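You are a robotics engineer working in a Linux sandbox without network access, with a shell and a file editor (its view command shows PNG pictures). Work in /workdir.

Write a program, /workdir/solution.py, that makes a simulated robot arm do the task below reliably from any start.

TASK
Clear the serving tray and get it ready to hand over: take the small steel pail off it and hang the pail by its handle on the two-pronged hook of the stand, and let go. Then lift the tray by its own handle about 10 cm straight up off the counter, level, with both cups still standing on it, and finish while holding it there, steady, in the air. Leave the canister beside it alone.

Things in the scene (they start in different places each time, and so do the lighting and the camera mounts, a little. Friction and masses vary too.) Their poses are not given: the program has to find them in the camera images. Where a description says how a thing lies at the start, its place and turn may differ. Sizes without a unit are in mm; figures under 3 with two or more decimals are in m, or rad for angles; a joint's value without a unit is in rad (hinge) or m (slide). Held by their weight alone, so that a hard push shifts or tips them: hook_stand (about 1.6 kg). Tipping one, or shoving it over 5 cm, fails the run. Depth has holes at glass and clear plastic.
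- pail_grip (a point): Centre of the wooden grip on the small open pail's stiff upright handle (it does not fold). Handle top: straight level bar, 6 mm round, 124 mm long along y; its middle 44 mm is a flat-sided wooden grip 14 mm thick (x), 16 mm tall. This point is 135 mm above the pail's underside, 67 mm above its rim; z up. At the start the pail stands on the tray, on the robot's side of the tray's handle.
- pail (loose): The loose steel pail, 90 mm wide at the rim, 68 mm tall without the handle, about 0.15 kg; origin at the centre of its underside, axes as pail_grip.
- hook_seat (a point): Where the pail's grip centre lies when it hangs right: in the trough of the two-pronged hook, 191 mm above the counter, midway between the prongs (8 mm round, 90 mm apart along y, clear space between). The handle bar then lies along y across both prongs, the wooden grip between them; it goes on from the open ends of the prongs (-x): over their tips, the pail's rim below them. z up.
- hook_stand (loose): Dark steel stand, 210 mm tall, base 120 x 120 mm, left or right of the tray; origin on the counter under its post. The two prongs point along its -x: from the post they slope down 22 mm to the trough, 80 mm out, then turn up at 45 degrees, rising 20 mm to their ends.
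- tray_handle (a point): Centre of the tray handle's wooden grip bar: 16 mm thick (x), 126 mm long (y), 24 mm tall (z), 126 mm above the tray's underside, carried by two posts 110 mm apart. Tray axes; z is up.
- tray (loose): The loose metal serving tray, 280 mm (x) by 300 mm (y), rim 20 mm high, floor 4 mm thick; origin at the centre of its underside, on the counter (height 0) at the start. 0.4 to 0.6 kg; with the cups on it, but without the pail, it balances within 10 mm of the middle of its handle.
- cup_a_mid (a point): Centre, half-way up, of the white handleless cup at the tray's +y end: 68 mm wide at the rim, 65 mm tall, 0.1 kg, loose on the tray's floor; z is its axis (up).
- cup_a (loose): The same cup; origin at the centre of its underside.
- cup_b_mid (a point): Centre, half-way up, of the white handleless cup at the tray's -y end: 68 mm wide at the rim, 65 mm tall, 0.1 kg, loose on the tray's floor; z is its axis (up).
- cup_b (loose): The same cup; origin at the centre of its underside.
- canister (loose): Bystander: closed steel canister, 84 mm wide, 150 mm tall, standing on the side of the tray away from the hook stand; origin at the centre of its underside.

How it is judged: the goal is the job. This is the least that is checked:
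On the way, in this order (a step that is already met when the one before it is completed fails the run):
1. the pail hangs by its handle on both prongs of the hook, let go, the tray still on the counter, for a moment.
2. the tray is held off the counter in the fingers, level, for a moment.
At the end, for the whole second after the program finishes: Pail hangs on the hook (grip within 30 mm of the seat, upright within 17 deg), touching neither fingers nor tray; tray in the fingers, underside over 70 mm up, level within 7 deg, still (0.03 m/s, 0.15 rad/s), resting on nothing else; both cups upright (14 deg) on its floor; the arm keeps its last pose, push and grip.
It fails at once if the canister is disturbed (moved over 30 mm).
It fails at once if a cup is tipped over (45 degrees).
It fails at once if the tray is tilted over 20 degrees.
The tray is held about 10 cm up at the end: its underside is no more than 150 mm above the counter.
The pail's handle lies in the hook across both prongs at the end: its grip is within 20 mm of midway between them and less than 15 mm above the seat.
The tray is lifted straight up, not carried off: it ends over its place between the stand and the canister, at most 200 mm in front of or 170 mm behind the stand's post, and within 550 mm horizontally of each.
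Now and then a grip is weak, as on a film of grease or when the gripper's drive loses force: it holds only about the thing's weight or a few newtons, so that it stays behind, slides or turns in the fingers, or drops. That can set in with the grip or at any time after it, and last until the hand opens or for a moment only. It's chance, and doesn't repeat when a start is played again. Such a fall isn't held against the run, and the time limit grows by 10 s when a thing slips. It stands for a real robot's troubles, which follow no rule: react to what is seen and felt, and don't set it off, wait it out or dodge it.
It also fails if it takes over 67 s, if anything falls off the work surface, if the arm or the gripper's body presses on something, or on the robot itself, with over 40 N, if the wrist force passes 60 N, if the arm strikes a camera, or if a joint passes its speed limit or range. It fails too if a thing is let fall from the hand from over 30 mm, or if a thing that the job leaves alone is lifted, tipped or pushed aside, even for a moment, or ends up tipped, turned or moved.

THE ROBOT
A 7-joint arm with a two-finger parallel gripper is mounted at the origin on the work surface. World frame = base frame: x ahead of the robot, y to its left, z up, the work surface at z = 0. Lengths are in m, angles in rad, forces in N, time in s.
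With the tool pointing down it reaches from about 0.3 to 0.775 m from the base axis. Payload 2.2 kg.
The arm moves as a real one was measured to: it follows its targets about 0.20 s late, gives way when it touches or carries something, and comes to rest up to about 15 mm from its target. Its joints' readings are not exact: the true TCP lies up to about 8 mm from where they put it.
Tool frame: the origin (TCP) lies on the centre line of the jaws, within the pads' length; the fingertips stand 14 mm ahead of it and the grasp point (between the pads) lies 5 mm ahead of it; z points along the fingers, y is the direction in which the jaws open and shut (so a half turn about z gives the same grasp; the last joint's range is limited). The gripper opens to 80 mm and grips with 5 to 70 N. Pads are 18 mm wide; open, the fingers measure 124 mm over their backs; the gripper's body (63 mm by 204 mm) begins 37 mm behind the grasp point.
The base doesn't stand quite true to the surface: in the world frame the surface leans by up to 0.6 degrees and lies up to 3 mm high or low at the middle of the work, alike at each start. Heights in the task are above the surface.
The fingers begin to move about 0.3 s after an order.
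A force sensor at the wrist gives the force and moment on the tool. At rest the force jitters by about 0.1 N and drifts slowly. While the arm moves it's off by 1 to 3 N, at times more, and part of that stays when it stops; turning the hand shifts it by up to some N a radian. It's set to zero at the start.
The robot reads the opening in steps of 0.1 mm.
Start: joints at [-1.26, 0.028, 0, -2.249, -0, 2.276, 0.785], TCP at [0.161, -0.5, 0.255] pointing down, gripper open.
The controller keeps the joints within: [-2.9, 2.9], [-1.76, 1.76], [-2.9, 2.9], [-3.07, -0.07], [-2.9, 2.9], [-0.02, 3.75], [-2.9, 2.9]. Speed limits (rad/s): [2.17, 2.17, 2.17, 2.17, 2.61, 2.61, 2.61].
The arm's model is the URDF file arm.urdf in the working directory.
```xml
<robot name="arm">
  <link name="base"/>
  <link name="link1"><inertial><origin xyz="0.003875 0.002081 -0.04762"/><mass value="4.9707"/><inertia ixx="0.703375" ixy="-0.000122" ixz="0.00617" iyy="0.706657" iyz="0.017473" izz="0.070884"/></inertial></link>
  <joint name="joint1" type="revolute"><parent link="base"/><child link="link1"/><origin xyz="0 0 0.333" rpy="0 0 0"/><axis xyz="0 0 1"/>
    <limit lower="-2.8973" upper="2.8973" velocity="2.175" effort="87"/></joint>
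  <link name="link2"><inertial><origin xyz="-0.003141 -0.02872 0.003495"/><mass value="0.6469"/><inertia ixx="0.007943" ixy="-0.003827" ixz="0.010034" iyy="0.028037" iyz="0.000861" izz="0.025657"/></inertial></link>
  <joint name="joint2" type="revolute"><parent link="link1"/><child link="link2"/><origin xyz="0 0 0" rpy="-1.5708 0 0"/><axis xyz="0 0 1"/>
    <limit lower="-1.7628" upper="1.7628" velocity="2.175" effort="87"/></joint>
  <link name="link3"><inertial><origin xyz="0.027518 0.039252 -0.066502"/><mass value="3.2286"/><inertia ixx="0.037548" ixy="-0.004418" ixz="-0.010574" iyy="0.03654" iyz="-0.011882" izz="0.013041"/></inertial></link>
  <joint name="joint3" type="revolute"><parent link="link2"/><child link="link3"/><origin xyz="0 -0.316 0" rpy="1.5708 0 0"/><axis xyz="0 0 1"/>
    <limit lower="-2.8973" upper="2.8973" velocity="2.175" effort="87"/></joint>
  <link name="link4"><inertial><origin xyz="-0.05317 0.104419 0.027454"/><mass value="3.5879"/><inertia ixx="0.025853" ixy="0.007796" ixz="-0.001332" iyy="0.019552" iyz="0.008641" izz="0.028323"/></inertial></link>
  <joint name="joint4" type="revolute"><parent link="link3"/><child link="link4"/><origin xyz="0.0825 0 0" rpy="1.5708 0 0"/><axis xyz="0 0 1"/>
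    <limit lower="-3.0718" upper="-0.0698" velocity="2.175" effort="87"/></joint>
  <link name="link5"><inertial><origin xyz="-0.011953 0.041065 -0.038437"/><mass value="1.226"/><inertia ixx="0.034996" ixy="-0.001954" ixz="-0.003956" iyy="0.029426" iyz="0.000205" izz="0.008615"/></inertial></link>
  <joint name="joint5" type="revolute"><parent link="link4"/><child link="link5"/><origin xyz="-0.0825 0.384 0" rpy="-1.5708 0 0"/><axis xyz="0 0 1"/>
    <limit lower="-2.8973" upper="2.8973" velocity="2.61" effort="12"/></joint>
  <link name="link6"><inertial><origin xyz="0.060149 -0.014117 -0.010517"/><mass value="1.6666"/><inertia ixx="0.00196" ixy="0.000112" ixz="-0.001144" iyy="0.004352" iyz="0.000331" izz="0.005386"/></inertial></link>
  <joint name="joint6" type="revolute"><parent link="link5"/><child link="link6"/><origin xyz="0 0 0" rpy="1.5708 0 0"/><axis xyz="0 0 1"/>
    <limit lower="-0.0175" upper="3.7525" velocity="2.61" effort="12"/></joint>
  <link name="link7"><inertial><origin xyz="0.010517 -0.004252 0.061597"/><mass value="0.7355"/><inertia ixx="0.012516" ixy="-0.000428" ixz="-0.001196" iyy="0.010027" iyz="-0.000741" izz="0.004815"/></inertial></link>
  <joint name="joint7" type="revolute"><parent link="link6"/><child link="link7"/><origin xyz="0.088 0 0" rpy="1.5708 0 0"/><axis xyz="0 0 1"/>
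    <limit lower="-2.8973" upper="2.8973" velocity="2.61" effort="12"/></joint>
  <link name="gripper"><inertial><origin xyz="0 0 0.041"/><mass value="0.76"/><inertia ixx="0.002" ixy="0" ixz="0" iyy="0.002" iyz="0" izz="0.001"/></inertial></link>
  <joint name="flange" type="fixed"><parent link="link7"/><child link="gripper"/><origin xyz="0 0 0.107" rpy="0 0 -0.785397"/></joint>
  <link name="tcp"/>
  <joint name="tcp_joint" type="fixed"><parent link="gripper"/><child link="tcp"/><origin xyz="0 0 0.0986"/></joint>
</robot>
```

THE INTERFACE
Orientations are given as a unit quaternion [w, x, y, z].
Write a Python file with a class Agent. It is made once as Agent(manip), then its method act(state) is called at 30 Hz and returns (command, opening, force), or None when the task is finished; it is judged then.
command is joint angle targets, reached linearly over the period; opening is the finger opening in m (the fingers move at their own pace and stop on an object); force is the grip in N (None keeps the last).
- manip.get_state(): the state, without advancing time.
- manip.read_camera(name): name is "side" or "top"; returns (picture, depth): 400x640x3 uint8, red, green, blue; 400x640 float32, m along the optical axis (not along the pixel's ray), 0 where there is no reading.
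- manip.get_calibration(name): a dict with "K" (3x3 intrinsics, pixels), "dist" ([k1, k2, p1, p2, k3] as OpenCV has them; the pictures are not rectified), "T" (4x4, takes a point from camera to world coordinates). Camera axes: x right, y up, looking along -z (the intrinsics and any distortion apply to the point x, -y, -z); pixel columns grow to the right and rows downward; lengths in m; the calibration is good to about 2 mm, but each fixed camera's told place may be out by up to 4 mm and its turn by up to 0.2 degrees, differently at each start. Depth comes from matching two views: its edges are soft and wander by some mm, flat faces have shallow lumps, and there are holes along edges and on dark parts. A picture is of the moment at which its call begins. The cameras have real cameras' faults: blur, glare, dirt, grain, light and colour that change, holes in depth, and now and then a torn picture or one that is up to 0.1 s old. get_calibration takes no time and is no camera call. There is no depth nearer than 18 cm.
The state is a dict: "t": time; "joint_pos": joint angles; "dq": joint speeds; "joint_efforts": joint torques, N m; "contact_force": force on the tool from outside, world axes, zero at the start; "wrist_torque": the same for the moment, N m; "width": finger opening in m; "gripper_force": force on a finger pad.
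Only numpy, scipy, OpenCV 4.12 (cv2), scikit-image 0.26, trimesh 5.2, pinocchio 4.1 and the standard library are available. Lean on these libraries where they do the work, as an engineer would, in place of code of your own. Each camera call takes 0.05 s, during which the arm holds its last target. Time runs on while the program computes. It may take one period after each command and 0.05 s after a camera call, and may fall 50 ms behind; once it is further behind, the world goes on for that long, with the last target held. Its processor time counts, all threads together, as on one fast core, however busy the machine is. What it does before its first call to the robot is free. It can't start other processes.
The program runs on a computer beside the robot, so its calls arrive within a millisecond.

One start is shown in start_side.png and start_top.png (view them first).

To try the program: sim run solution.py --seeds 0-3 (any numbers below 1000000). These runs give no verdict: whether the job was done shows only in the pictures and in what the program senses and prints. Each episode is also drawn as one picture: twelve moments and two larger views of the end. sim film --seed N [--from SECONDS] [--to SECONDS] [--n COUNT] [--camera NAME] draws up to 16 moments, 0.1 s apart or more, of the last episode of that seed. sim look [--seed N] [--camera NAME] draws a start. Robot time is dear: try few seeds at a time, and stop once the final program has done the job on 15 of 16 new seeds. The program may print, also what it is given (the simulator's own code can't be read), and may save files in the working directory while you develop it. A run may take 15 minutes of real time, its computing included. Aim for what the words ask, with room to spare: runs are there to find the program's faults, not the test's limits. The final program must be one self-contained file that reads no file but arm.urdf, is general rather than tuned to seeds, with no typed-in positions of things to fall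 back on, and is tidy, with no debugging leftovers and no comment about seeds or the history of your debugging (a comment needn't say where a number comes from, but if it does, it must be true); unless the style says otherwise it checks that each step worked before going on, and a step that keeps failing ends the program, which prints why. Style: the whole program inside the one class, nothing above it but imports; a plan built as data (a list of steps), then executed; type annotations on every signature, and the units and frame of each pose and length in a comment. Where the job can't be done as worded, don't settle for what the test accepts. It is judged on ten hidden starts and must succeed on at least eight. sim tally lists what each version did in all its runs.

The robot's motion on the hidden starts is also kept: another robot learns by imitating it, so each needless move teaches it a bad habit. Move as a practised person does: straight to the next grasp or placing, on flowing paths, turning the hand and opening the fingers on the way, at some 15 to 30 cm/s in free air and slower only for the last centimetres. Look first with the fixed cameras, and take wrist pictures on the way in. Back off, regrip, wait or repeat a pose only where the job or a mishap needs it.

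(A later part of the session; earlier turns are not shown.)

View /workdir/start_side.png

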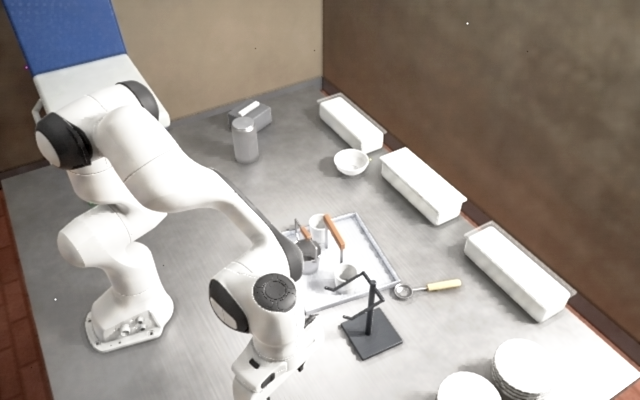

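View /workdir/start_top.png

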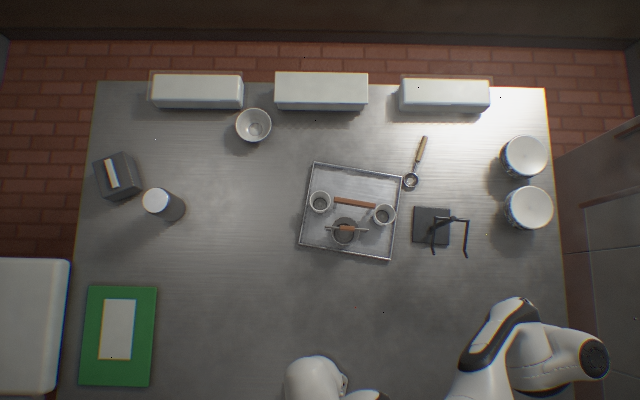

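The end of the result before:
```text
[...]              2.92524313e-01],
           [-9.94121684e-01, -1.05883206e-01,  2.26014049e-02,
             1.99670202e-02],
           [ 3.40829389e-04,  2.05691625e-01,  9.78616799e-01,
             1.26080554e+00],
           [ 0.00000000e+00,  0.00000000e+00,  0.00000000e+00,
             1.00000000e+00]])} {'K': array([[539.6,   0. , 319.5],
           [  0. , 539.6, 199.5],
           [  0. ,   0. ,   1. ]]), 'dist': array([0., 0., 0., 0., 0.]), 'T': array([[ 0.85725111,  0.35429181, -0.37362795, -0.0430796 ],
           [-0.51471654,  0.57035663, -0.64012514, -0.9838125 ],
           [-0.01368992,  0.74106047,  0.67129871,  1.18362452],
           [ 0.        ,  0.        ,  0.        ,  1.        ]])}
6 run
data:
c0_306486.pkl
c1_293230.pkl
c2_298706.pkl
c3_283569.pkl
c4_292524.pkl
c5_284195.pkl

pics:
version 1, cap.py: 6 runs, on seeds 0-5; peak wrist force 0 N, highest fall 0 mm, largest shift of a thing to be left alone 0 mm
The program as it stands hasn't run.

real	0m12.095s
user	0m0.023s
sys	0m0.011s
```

```bash
cd /workdir; cd data; mv c2_* s0.pkl; mv c3_* s1.pkl; mv c1_* s2.pkl; mv c0_* s3.pkl; mv c5_* s4.pkl; mv c4_* s5.pkl; cd ..
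cat > v.py <<'E'
import pickle,cv2,numpy as np
D=[pickle.load(open(f'data/s{i}.pkl','rb')) for i in range(6)]
for n in('top','side'):
    im=[d[n][0][0][...,::-1] for d in D]
    cv2.imwrite(f'pics/all_{n}.png',np.vstack([np.hstack(im[i:i+2]) for i in(0,2,4)]))
E
python v.py
```

View /workdir/pics/all_top.png

View /workdir/pics/all_side.png

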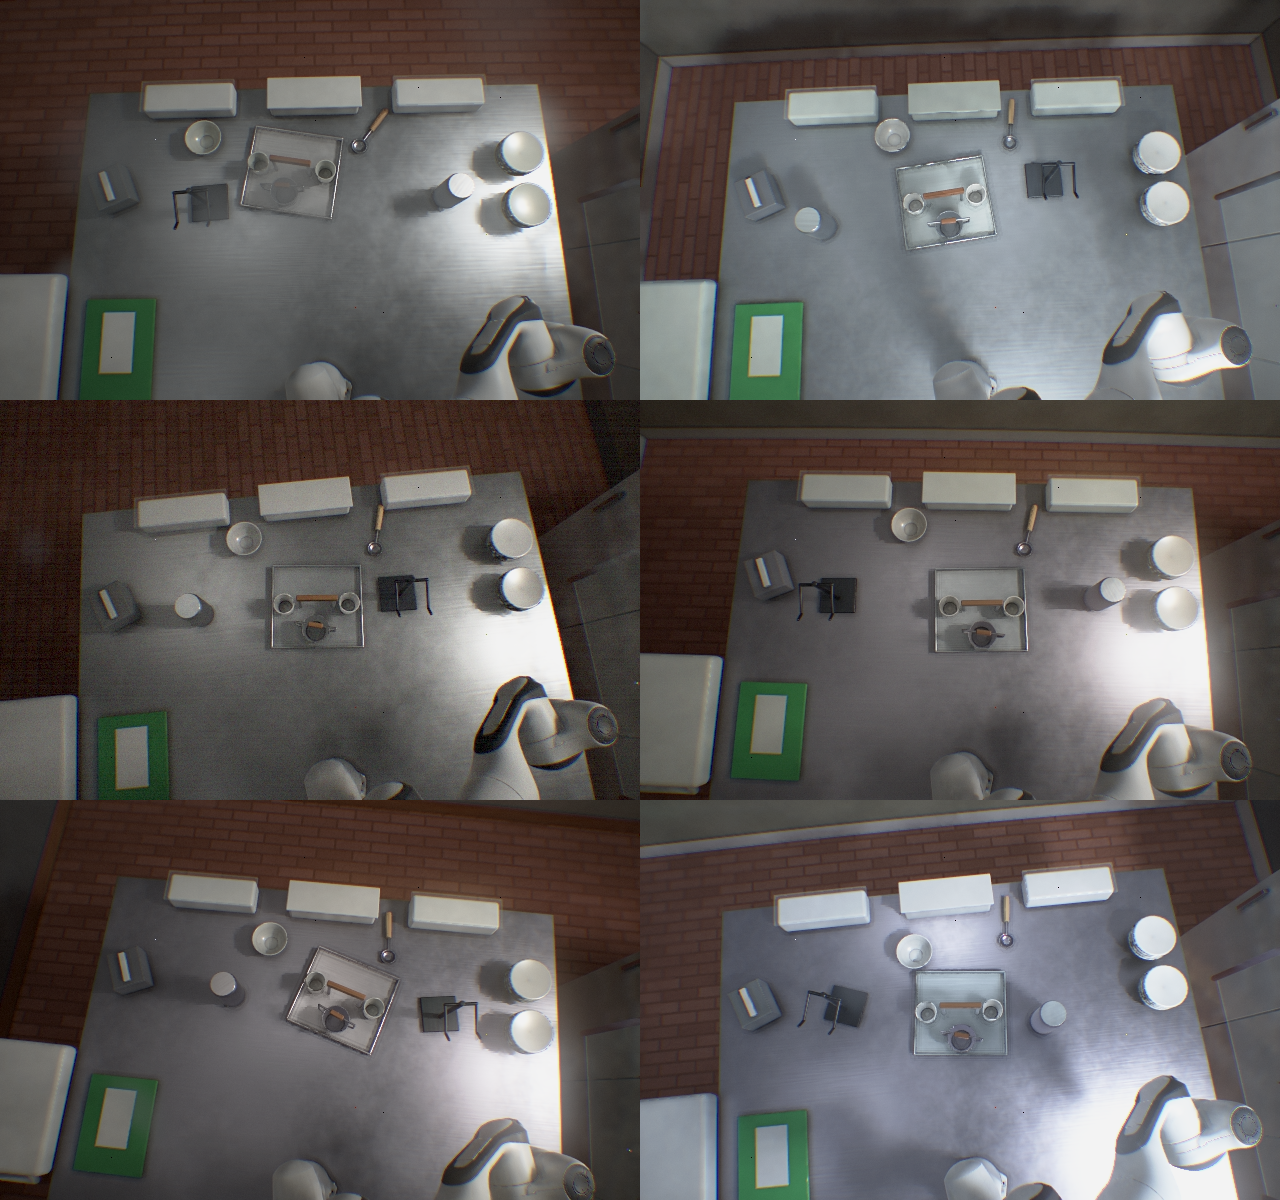

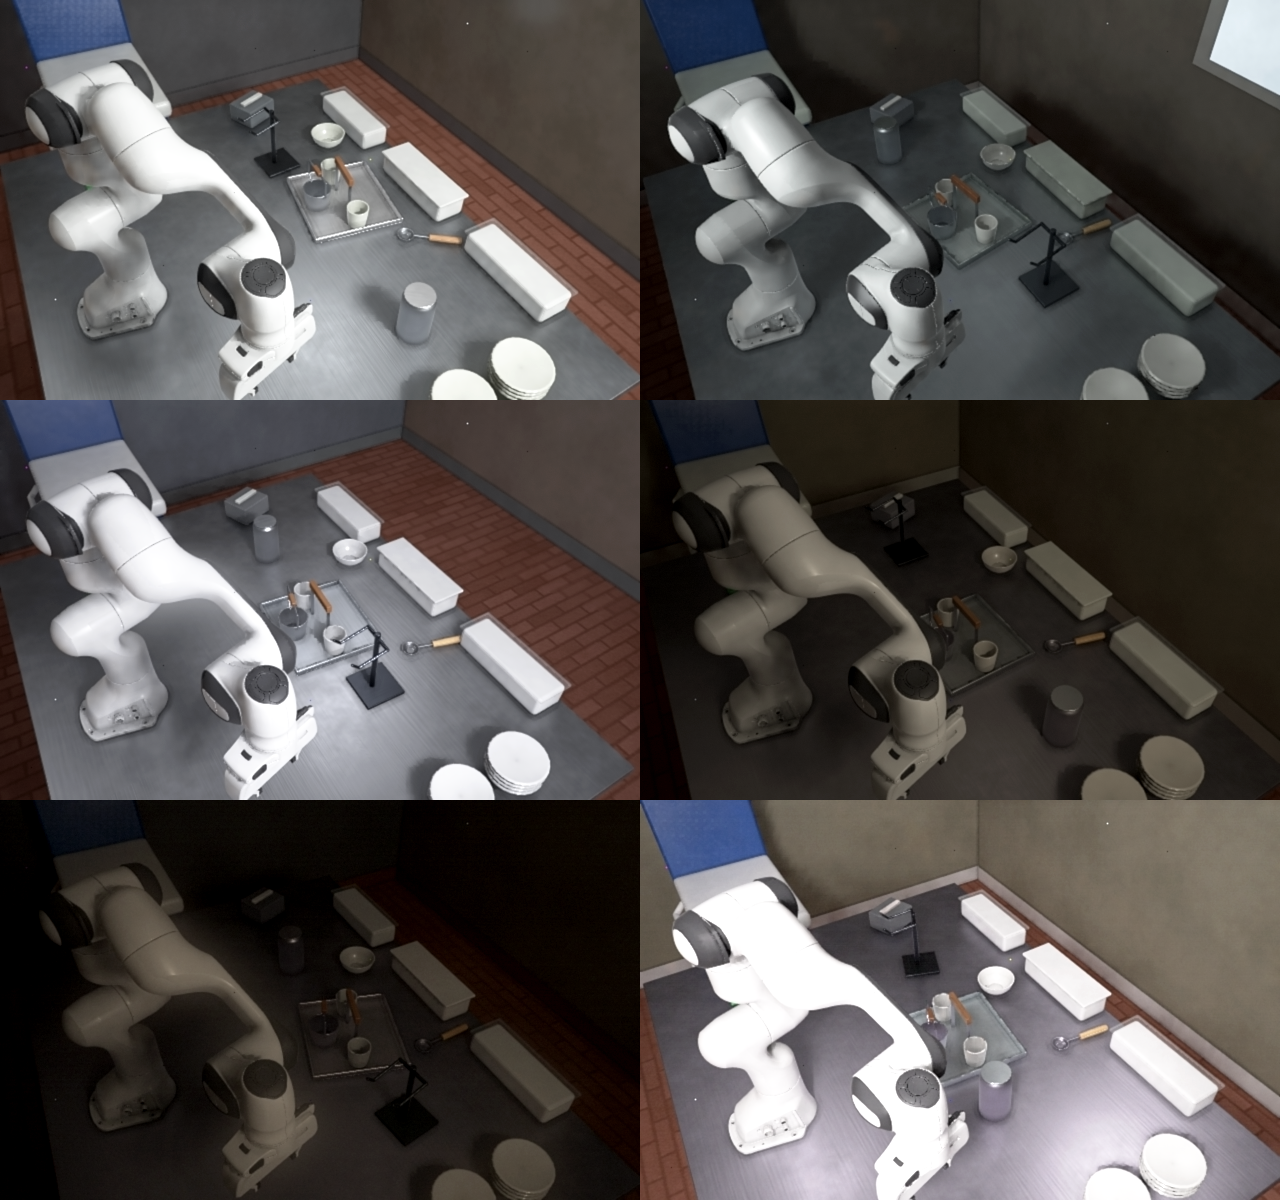

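```bash
cd /workdir; cat > u.py <<'E'
import pickle,cv2,numpy as np
def load(i): return pickle.load(open(f'data/s{i}.pkl','rb'))
def cloud(cal,dep):
    v,u=np.mgrid[:400,:640]
    p=cv2.undistortPoints(np.stack([u,v],-1).reshape(-1,1,2).astype(float),cal['K'],cal['dist']).reshape(400,640,2)
    c=np.stack([p[...,0],-p[...,1],-np.ones((400,640))],-1)*dep[...,None]
    return c@cal['T'][:3,:3].T+cal['T'][:3,3]
def proj(cal,P):
    c=(np.asarray(P,float).reshape(-1,3)-cal['T'][:3,3])@cal['T'][:3,:3]*[1,-1,-1]
    return cv2.projectPoints(c,np.zeros(3),np.zeros(3),cal['K'],cal['dist'])[0].reshape(-1,2)
E
cat > v.py <<'E'
from u import *
C=[((290,175),(200,205)),((308,205),(410,180)),((317,208),(403,195)),((338,212),(190,197)),((342,200),(450,215)),((320,215),(195,208))]
rows=[]
for i in range(6):
    d=load(i); im=np.mean([f[0] for f in d['top']],0).astype(np.uint8)[...,::-1]; dep=d['top'][0][1]
    z=cloud(d['top_cal'],dep)[...,2]
    h=cv2.applyColorMap(np.clip((z+.01)/.23*255,0,255).astype(np.uint8),cv2.COLORMAP_TURBO);h[dep==0]=0
    r=[]
    for (u,v) in C[i]:
        for a in(im,h): r.append(cv2.resize(a[v-45:v+45,u-45:u+45],None,fx=5,fy=5,interpolation=cv2.INTER_CUBIC if a is im else 0))
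    rows.append(np.hstack(r))
cv2.imwrite('pics/z1.png',np.vstack(rows[:3]));cv2.imwrite('pics/z2.png',np.vstack(rows[3:]))
E
python v.py
```

View /workdir/pics/z1.png

View /workdir/pics/z2.png

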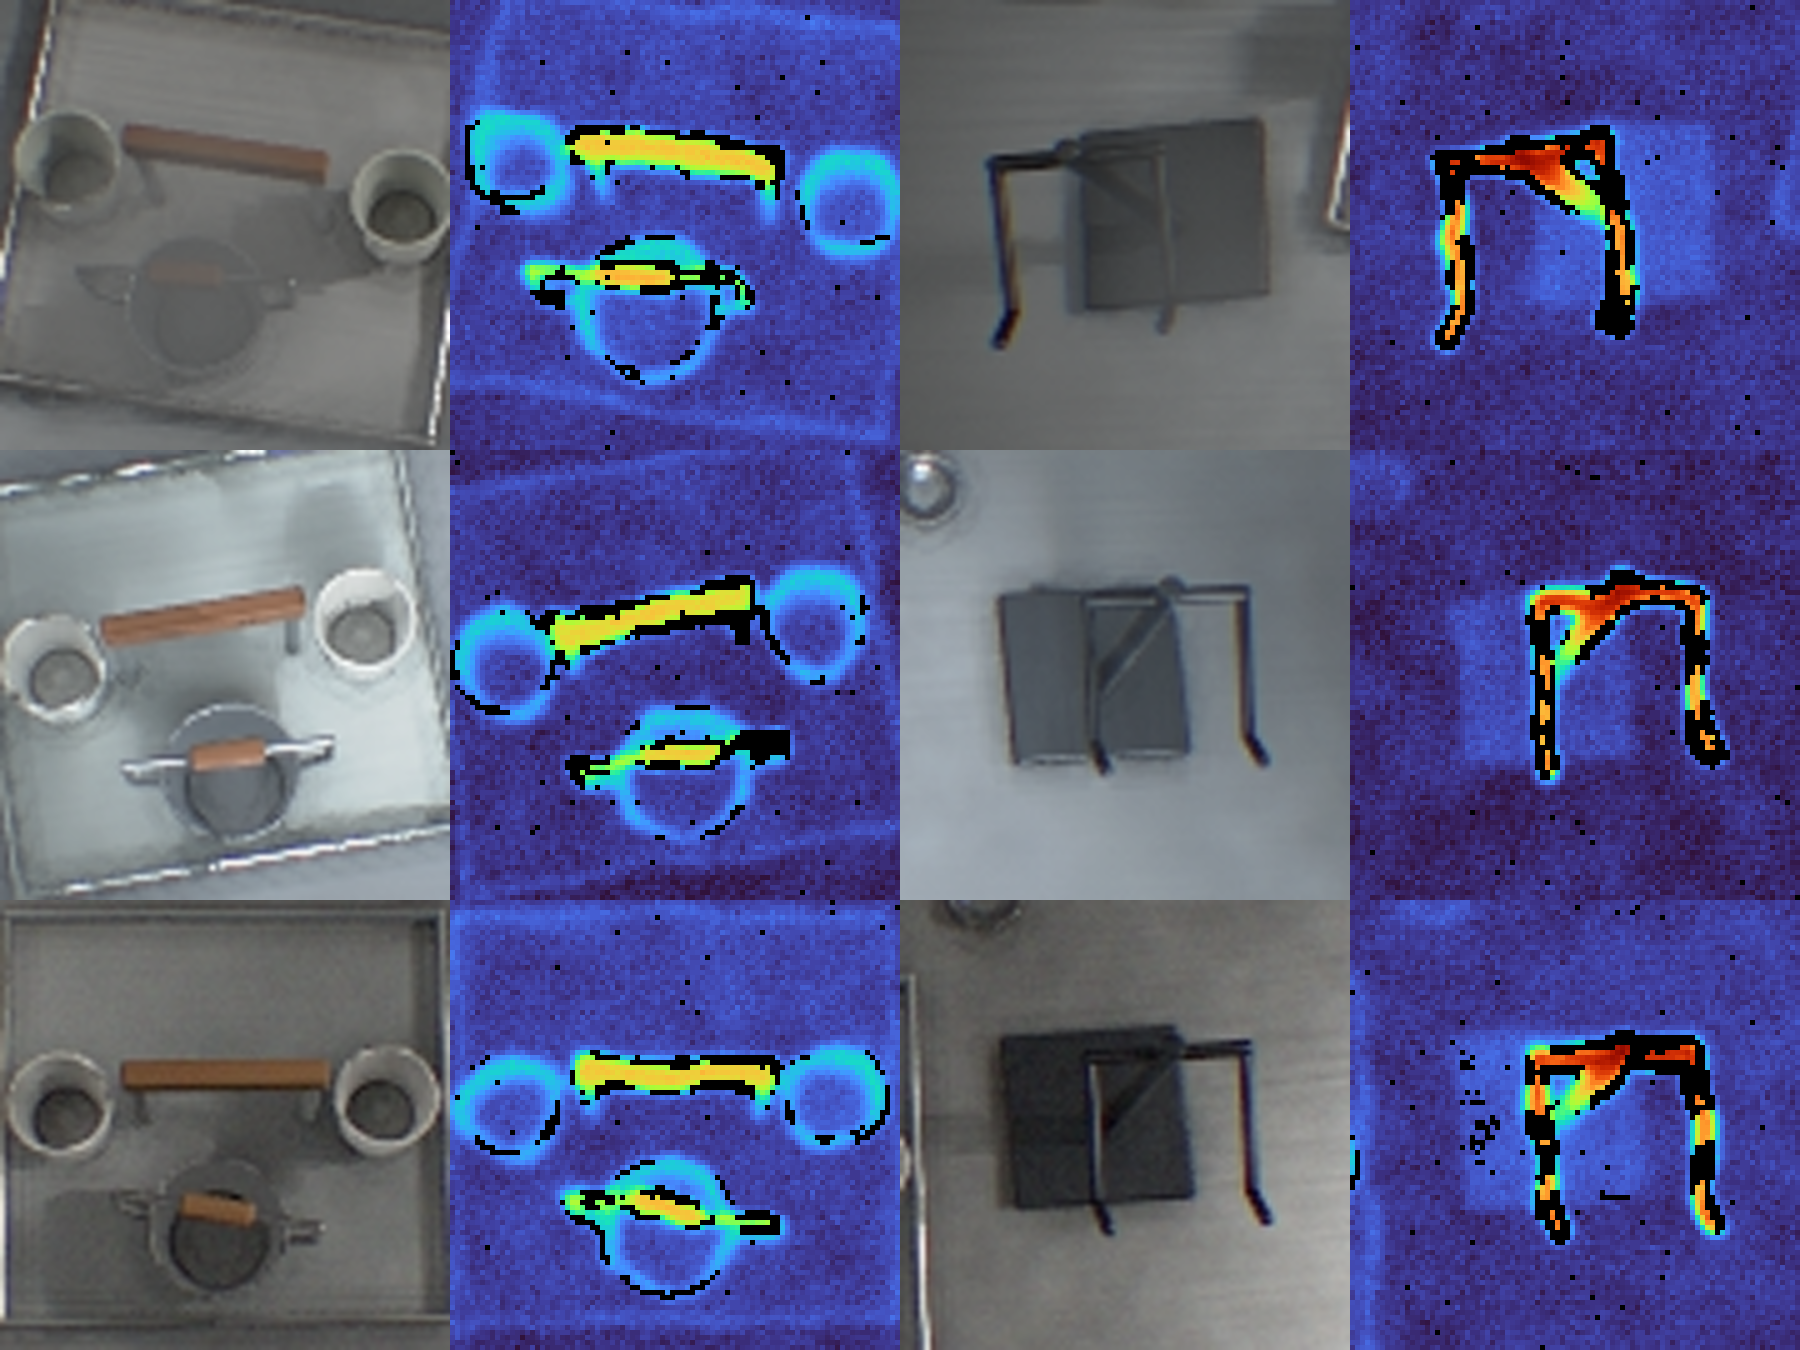

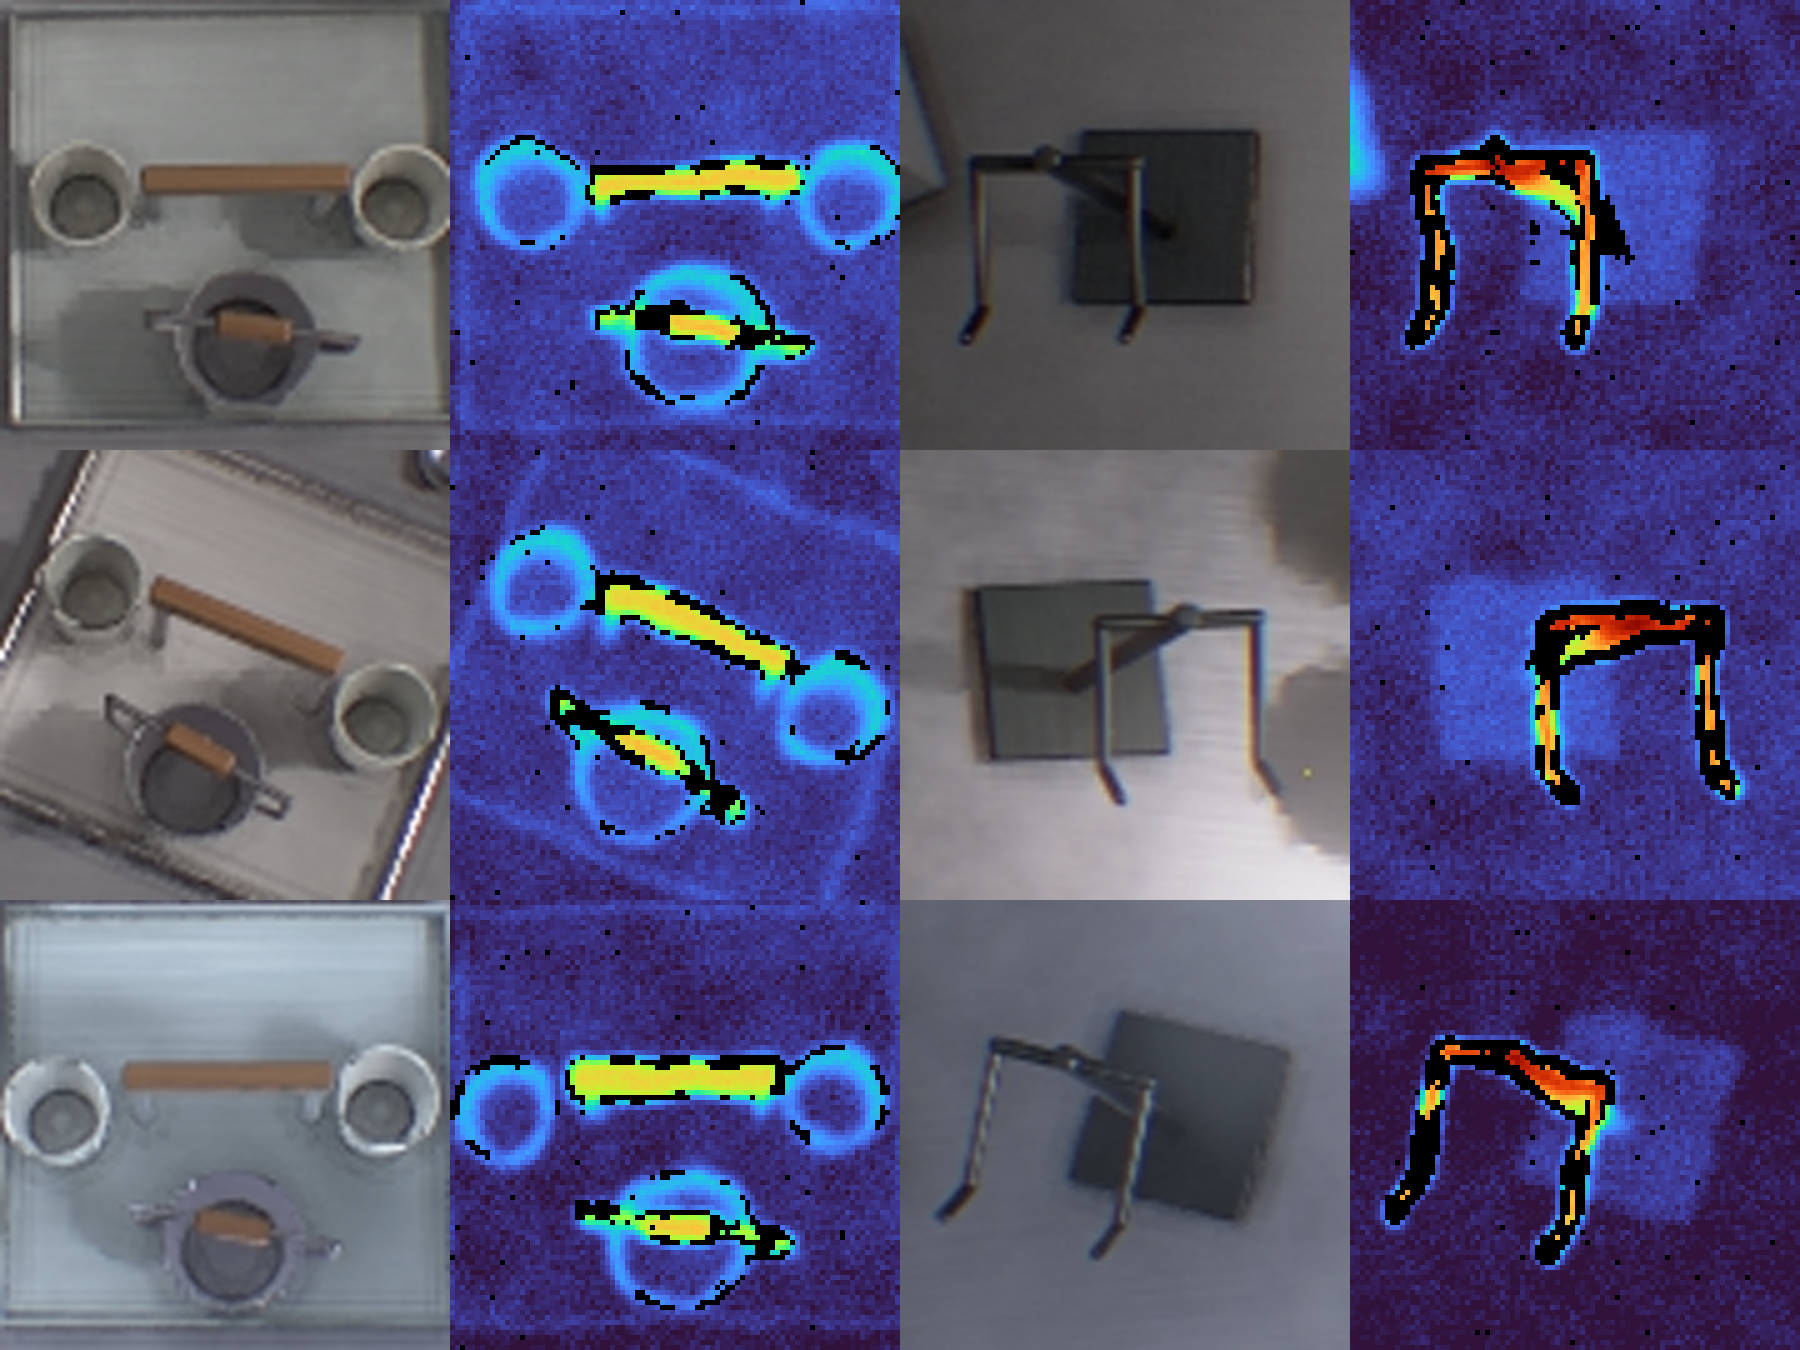

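```bash
cd /workdir; cat > v.py <<'E'
from u import *
np.set_printoptions(precision=4,suppress=True)
rows=[]
for i in range(6):
    d=load(i);r=[]
    for n in('top','side'):
        for k in range(2):
            dep=d[n][k][1];P=cloud(d[n+'_cal'],dep)
            m=(dep>0)&(abs(P[...,2])<.03)&(P[...,0]>.2)&(P[...,0]<.8)&(abs(P[...,1])<.6)
            Q=P[m];A=np.c_[Q[:,0]-.55,Q[:,1],np.ones(len(Q))];ok=np.ones(len(Q),bool)
            for _ in range(5):
                c=np.linalg.lstsq(A[ok],Q[ok,2],rcond=None)[0];e=Q[:,2]-A@c;ok=abs(e)<2.5*e[ok].std()
            print(i,n,c,e[ok].std().round(4))
        h=cv2.applyColorMap(np.clip((P[...,2]+.02)/(.04 if n=='top' else .24)*255,0,255).astype(np.uint8),cv2.COLORMAP_TURBO);h[dep==0]=0;r.append(h)
    rows.append(np.hstack(r))
d=load(3);r=[]
for k in range(4):
    dep=d['top'][k][1];z=cloud(d['top_cal'],dep)[...,2]
    h=cv2.applyColorMap(np.clip((z+.01)/.23*255,0,255).astype(np.uint8),cv2.COLORMAP_TURBO);h[dep==0]=0
    r.append(cv2.resize(h[165:229,150:214],None,fx=5,fy=5,interpolation=0))
cv2.imwrite('pics/z1.png',np.vstack([rows[0],rows[1],rows[3],np.hstack(r)]))
E
python v.py
```

View /workdir/pics/z1.png

```text
0 top [ 0.0075 -0.002   0.0018] 0.003
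0 top [ 0.0076 -0.0021  0.0017] 0.003
0 side [0.0041 0.0019 0.0008] 0.0037
0 side [0.0039 0.0023 0.001 ] 0.0037
1 top [ 0.0053  0.0003 -0.0026] 0.0032
1 top [ 0.0058  0.0002 -0.0026] 0.0032
1 side [ 0.0048 -0.0037 -0.0033] 0.0038
1 side [ 0.0044 -0.0038 -0.0035] 0.0037
2 top [ 0.0083 -0.0039  0.0012] 0.0031
2 top [ 0.0086 -0.0041  0.0014] 0.0031
2 side [ 0.0118 -0.0016 -0.0024] 0.0039
2 side [ 0.0113 -0.0009 -0.0021] 0.0039
3 top [ 0.0054 -0.0064 -0.0003] 0.0031
3 top [ 0.0053 -0.0064 -0.0003] 0.0032
3 side [ 0.0055 -0.0071 -0.0067] 0.0038
3 side [ 0.0054 -0.007  -0.007 ] 0.0037
4 top [ 0.0054 -0.0047 -0.0013] 0.0032
4 top [ 0.0056 -0.0048 -0.0014] 0.0032
4 side [ 0.0062 -0.0018  0.0018] 0.0042
4 side [ 0.0052 -0.0011  0.0019] 0.0041
5 top [ 0.005  -0.0027 -0.0068] 0.0032
5 top [ 0.0048 -0.0029 -0.0068] 0.0032
5 side [ 0.0058 -0.0005 -0.0035] 0.0038
5 side [ 0.0051 -0.0007 -0.0035] 0.0037
```

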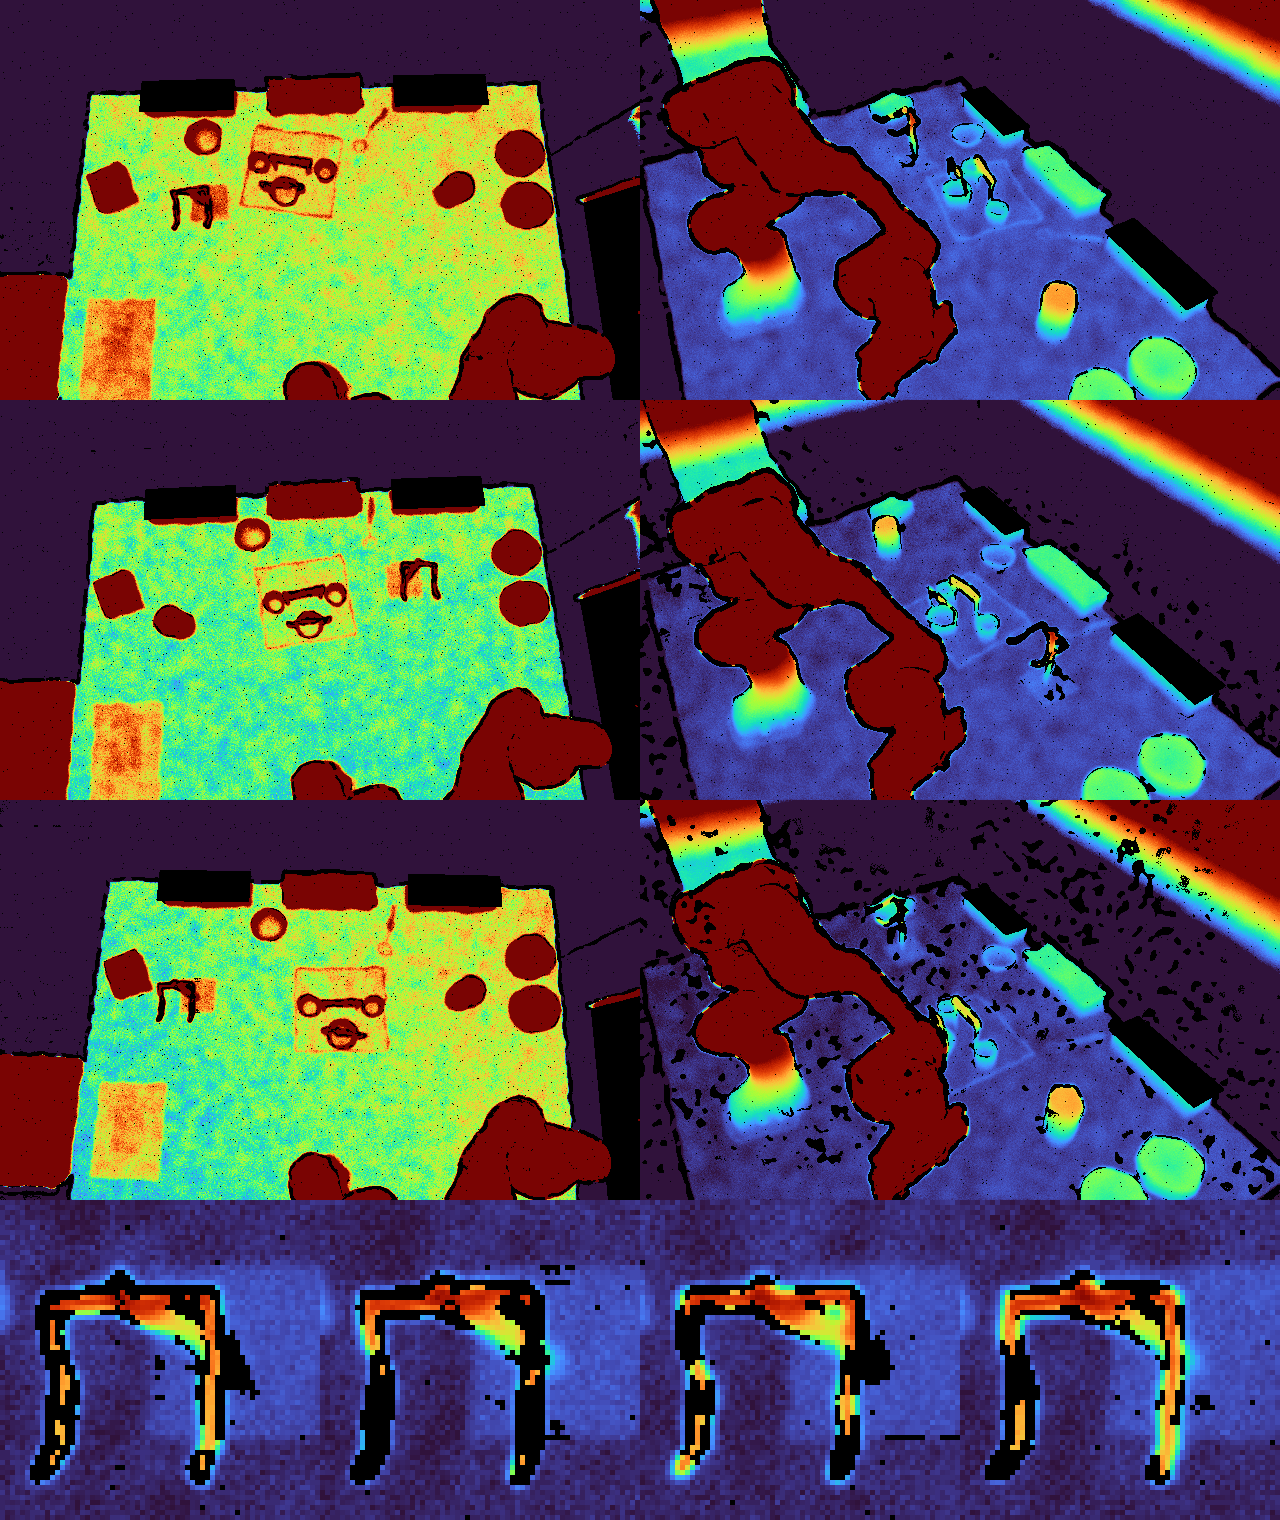

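```bash
cd /workdir; cat > p.py <<'E'
from u import *
import time,warnings
from scipy.spatial import cKDTree
from scipy.optimize import least_squares,minimize
from scipy.ndimage import map_coordinates
from scipy.spatial.transform import Rotation as Rot
np.set_printoptions(precision=4,suppress=True,linewidth=200)
def wire(*c):
    c=np.array(c,float);return np.vstack([np.linspace(a,b,int(np.linalg.norm(b-a)/.001)+1) for a,b in zip(c,c[1:])])
def ring(r,z):
    a=np.linspace(0,2*np.pi,280,endpoint=False);return np.c_[r*np.cos(a),r*np.sin(a),a*0+z]
HOOK=wire(*[(x,s*.045,z) for s in(1,-1) for x,z in [(-.1,.204),(-.08,.184),(0,.206)][::s]])
BAR=wire((0,-.062,.139),(0,.062,.139));RIM=ring(.044,.068);TB=wire((0,-.06,.136),(0,.06,.136))
def place(M,p): return M@Rot.from_euler('z',p[2]).as_matrix().T+[p[0],p[1],0]
def scene(d,n='top'):
    cal=d[n+'_cal'];D=np.array([f[1] for f in d[n]]);dep=D.sum(0)/np.maximum((D>0).sum(0),1)
    im=np.median([f[0] for f in d[n]],0).astype(np.float32)
    P=cloud(cal,dep)
    m=(dep>0)&(abs(P[...,2])<.03)&(P[...,0]>.2)&(P[...,0]<.8)&(abs(P[...,1])<.6)
    Q=P[m][::7];A=np.c_[Q[:,:2],np.ones(len(Q))];ok=np.ones(len(Q),bool)
    for _ in range(5):
        c=np.linalg.lstsq(A[ok],Q[ok,2],rcond=None)[0];e=Q[:,2]-A@c;ok=abs(e)<2.5*e[ok].std()
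    P[...,2]-=P[...,:2]@c[:2]+c[2]
    arm=cv2.dilate(((dep>0)&(P[...,2]>.24)).astype(np.uint8),np.ones((11,11)))>0
    return im,P[(dep>0)&~arm&(P[...,2]>.03)&(P[...,0]>.2)&(P[...,0]<.9)&(abs(P[...,1])<.7)],c
G=.004
def search(P,layers):
    O=[]
    for M,lo,hi in layers:
        Q=P[(P[:,2]>lo)&(P[:,2]<hi)];o=np.zeros((230,355),np.float32);o[np.rint(Q[:,0]/G).astype(int),np.rint((Q[:,1]+.7)/G).astype(int)]=1;O.append(o)
    best=(-9,)
    for yaw in np.arange(-1.5,1.6,.1):
        S=0
        for o,(M,_,_) in zip(O,layers):
            t=np.zeros((67,67),np.float32);ij=np.rint(place(M,(0,0,yaw))/G).astype(int)+33;t[ij[:,0],ij[:,1]]=1
            n=cv2.dilate(t,np.ones((11,11)))-cv2.dilate(t,np.ones((7,7)))
            S=S+cv2.filter2D(o,-1,t/t.sum()-n/n.sum(),borderType=0)/len(layers)
        i,j=np.unravel_index(S.argmax(),S.shape)
        if S[i,j]>best[0]:best=(S[i,j],np.array([i*G,j*G-.7,yaw]))
    return best
def icp(P,M,p,lo):
    T=cKDTree(M)
    def f(p,Q): return T.query((Q-[p[0],p[1],0])@Rot.from_euler('z',p[2]).as_matrix())[0]
    Q=P[(np.linalg.norm(P[:,:2]-p[:2],axis=1)<.13)&(P[:,2]>lo)];Q=Q[f(p,Q)<.015]
    return least_squares(f,p,args=(Q,),loss='soft_l1',f_scale=.005,x_scale=[1,1,15]).x
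def edges(im,cal,c,p,segs):
    g=cv2.GaussianBlur(im,(0,0),.6);gx=cv2.Sobel(g,-1,1,0,ksize=1);gy=cv2.Sobel(g,-1,0,1,ksize=1)
    A=np.vstack([wire(a,b)[2:-2:2] for a,b in segs]);B=np.vstack([wire(a,b)[3:-1:2] for a,b in segs])
    def f(x):
        q=p+x*[.001,.001,.015]
        a,b=[proj(cal,W(place(M,q),c)) for M in(A,B)];t=b-a;t/=np.linalg.norm(t,axis=1)[:,None]
        s=[cv2.remap(h,a[None].astype(np.float32),None,cv2.INTER_CUBIC)[0] for h in(gx,gy)]
        return -np.mean(((s[0]*t[:,1]-s[1]*t[:,0])**2+.02**2)**.25)
    r=minimize(f,np.zeros(3),method='Nelder-Mead',options=dict(initial_simplex=np.vstack([np.zeros(3),2*np.eye(3)]),xatol=.1,fatol=1e-3))
    return p+r.x*[.001,.001,.015]
def W(P,c): P=P.copy();P[:,2]+=P[:,:2]@c[:2]+c[2];return P
def rect(a,b,z):
    c=[(a,b,z),(a,-b,z),(-a,-b,z),(-a,b,z)];return list(zip(c,c[1:]+c[:1]))
def wood(im,cal,c,p,size,z):
    red=(im[...,0]-im[...,2]) 
    C=np.array([[x,y,k] for x in(-.5,.5) for y in(-.5,.5) for k in(-.5,.5)])*size+[0,0,z]
    uv=proj(cal,W(place(C,p),c));lo=uv.min(0).astype(int)-4;hi=uv.max(0).astype(int)+6
    v,u=np.mgrid[lo[1]:hi[1],lo[0]:hi[0]];px=np.c_[u.ravel(),v.ravel()]
    I=im[v,u].reshape(-1,3);y=(I[:,0]-I[:,1])/(I[:,0]+I[:,1]+20)
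    def f(p):
        uv=proj(cal,W(place(C,p),c));h=uv[cv2.convexHull(uv.astype(np.float32),returnPoints=False)[:,0]]
        t=np.roll(h,-1,0)-h;n=np.c_[t[:,1],-t[:,0]]/np.linalg.norm(t,axis=1)[:,None]
        d=(px@n.T-(h*n).sum(1)).max(1);m=1/(1+np.exp(d/.5))
        A=np.c_[m,m*0+1];return A@np.linalg.lstsq(A,y,rcond=None)[0]-y
    r=least_squares(f,p,x_scale=[1,1,15]);return r.x,1-r.fun.var()/y.var()
if __name__=='__main__':
  rows=[]
  for i in range(6):
    d=load(i);cal=d['top_cal'];im,P,c=scene(d);t=time.time()
    s1,h0=search(P,[(HOOK,.165,.225)]);s2,p0=search(P,[(BAR,.1,.16),(RIM,.04,.085)])
    s3,t0=search(P[np.linalg.norm(P[:,:2]-p0[:2],axis=1)>.06],[(TB,.11,.16)])
    h=icp(P,HOOK+[0,0,.002],h0,.17);p=icp(P,np.vstack([BAR,RIM]),p0,.05);tr=icp(P,TB,t0,.12)
    segs=rect(.06,.06,.008)
    for s in(-1,1):
        for e in(-.004,.004): segs+=[((-.08,s*.045+e,.184),(0,s*.045+e,.206)),((-.08,s*.045+e,.184),(-.1,s*.045+e,.204))]
        segs+=[((s*.004,-.045,.206),(s*.004,.045,.206))]
    h2=edges(np.log(im[...,1]+10),cal,c,h,segs);h3=edges(np.log(im[...,1]+10),cal,c,h,segs[4:])
    p2,q1=wood(im,cal,c,p,[.014,.044,.016],.139);t2,q2=wood(im,cal,c,tr,[.016,.126,.024],.126)
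    print(i,np.array([s1,s2,s3,q1,q2,time.time()-t]));print('  hook',h,h2-h,h3-h);print('  pail',p,p2-p);print('  tray',tr,t2-tr)
    ims,Ps,cs=scene(d,'side');sc=d['side_cal']
    print('  side',edges(np.log(ims[...,1]+10),sc,cs,h2,segs[:4])-h2,wood(ims,sc,cs,t2,[.016,.126,.024],.126)[0]-t2)
    r=[]
    for I,K,cc in((im,cal,c),(ims,sc,cs)):
      for M in(place(np.vstack([HOOK]+[wire(*s) for s in segs[:4]]),h2),np.vstack([place(np.vstack([BAR,RIM]),p2),place(TB,t2)])):
        uv=proj(K,W(M,cc));o=(uv.mean(0)-45).astype(int);a=I[o[1]:o[1]+90,o[0]:o[0]+90,::-1];a=cv2.resize(np.clip(a*120/a.mean(),0,255).astype(np.uint8),None,fx=5,fy=5,interpolation=2)
        for q in((uv[::5]-o+.5)*5).astype(int):cv2.circle(a,tuple(q),1,(0,255,0),-1)
        r.append(a)
    rows.append(np.hstack(r))
  cv2.imwrite('pics/z1.png',np.vstack(rows[:3]));cv2.imwrite('pics/z2.png',np.vstack(rows[3:]))
E
python p.py
```

View /workdir/pics/z1.png

```text
0 [0.2877 0.5098 0.529  0.4667 0.174  0.7661]
  hook [0.5659 0.3557 0.0046] [ 0.0014 -0.0051  0.0638] [-0.0008  0.0019  0.0445]
  pail [ 0.6751  0.0875 -0.1576] [ 0.0022  0.0133 -0.01  ]
  tray [ 0.5316  0.411  -1.3963] [-0.0102 -0.0031 -0.0783]
  side [ 0.0011  0.0037 -0.0043] [ 0.0162  0.0241 -0.2805]
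1 [0.3288 0.4808 0.7376 0.5002 0.1188 0.8653]
  hook [ 0.6316 -0.295   0.142 ] [ 0.0054  0.0097 -0.1424] [ 0.0049  0.0083 -0.1594]
  pail [0.5724 0.053  0.1807] [-0.0005 -0.0089 -0.0542]
  tray [ 0.5955 -0.2531  1.4568] [-0.0356  0.0034  0.1285]
  side [ 0.003  -0.0077  0.0772] [-0.0196 -0.0145 -0.193 ]
2 [0.35   0.4877 0.5054 0.4425 0.1469 0.7748]
  hook [ 0.5662 -0.2747  0.1718] [ 0.0097  0.0016 -0.2294] [-0.0008  0.0041 -0.1859]
  pail [ 0.5601 -0.0054 -0.1269] [-0.0017 -0.0002  0.0156]
  tray [ 0.5139 -0.334   1.3221] [0.0107 0.0045 0.2042]
  side [0.0021 0.0022 0.0212] [-0.0144  0.0084 -0.5739]
3 [0.378  0.6384 1.     0.9074 0.8864 0.7085]
  hook [0.5538 0.4345 0.0108] [ 0.0024 -0.0021  0.0544] [ 0.0005 -0.0038  0.0286]
  pail [ 0.4347 -0.0522 -0.1183] [ 0.0001 -0.0017 -0.0071]
  tray [ 0.5242 -0.0477  0.0452] [ 0.0019 -0.0012 -0.0142]
  side [ 0.0095  0.001  -0.0473] [ 0.0027  0.0051 -0.0116]
4 [0.3349 0.4976 0.5298 0.4658 0.1239 0.955 ]
  hook [ 0.5598 -0.3984 -0.1293] [0.0097 0.0092 0.248 ] [0.0014 0.0093 0.269 ]
  pail [ 0.5919 -0.0622 -0.3217] [-0.0017  0.0023 -0.0074]
  tray [ 0.5178 -0.4629 -1.3389] [-0.0026 -0.0051  0.0019]
  side [ 0.0004 -0.0026  0.0254] [-0.0158  0.0317 -0.8993]
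5 [0.2955 0.4844 0.5339 0.4944 0.0772 0.8543]
  hook [ 0.5839  0.3776 -0.4207] [ 0.0071 -0.0069  0.0977] [-0.0029 -0.0029  0.0732]
  pail [ 0.5257 -0.0078 -0.09  ] [ 0.0001  0.0004 -0.0119]
  tray [0.5243 0.3666 1.2083] [-0.0096  0.0097  0.3014]
  side [ 0.0017  0.0054 -0.0192] [-0.0207 -0.0468 -0.3422]
```

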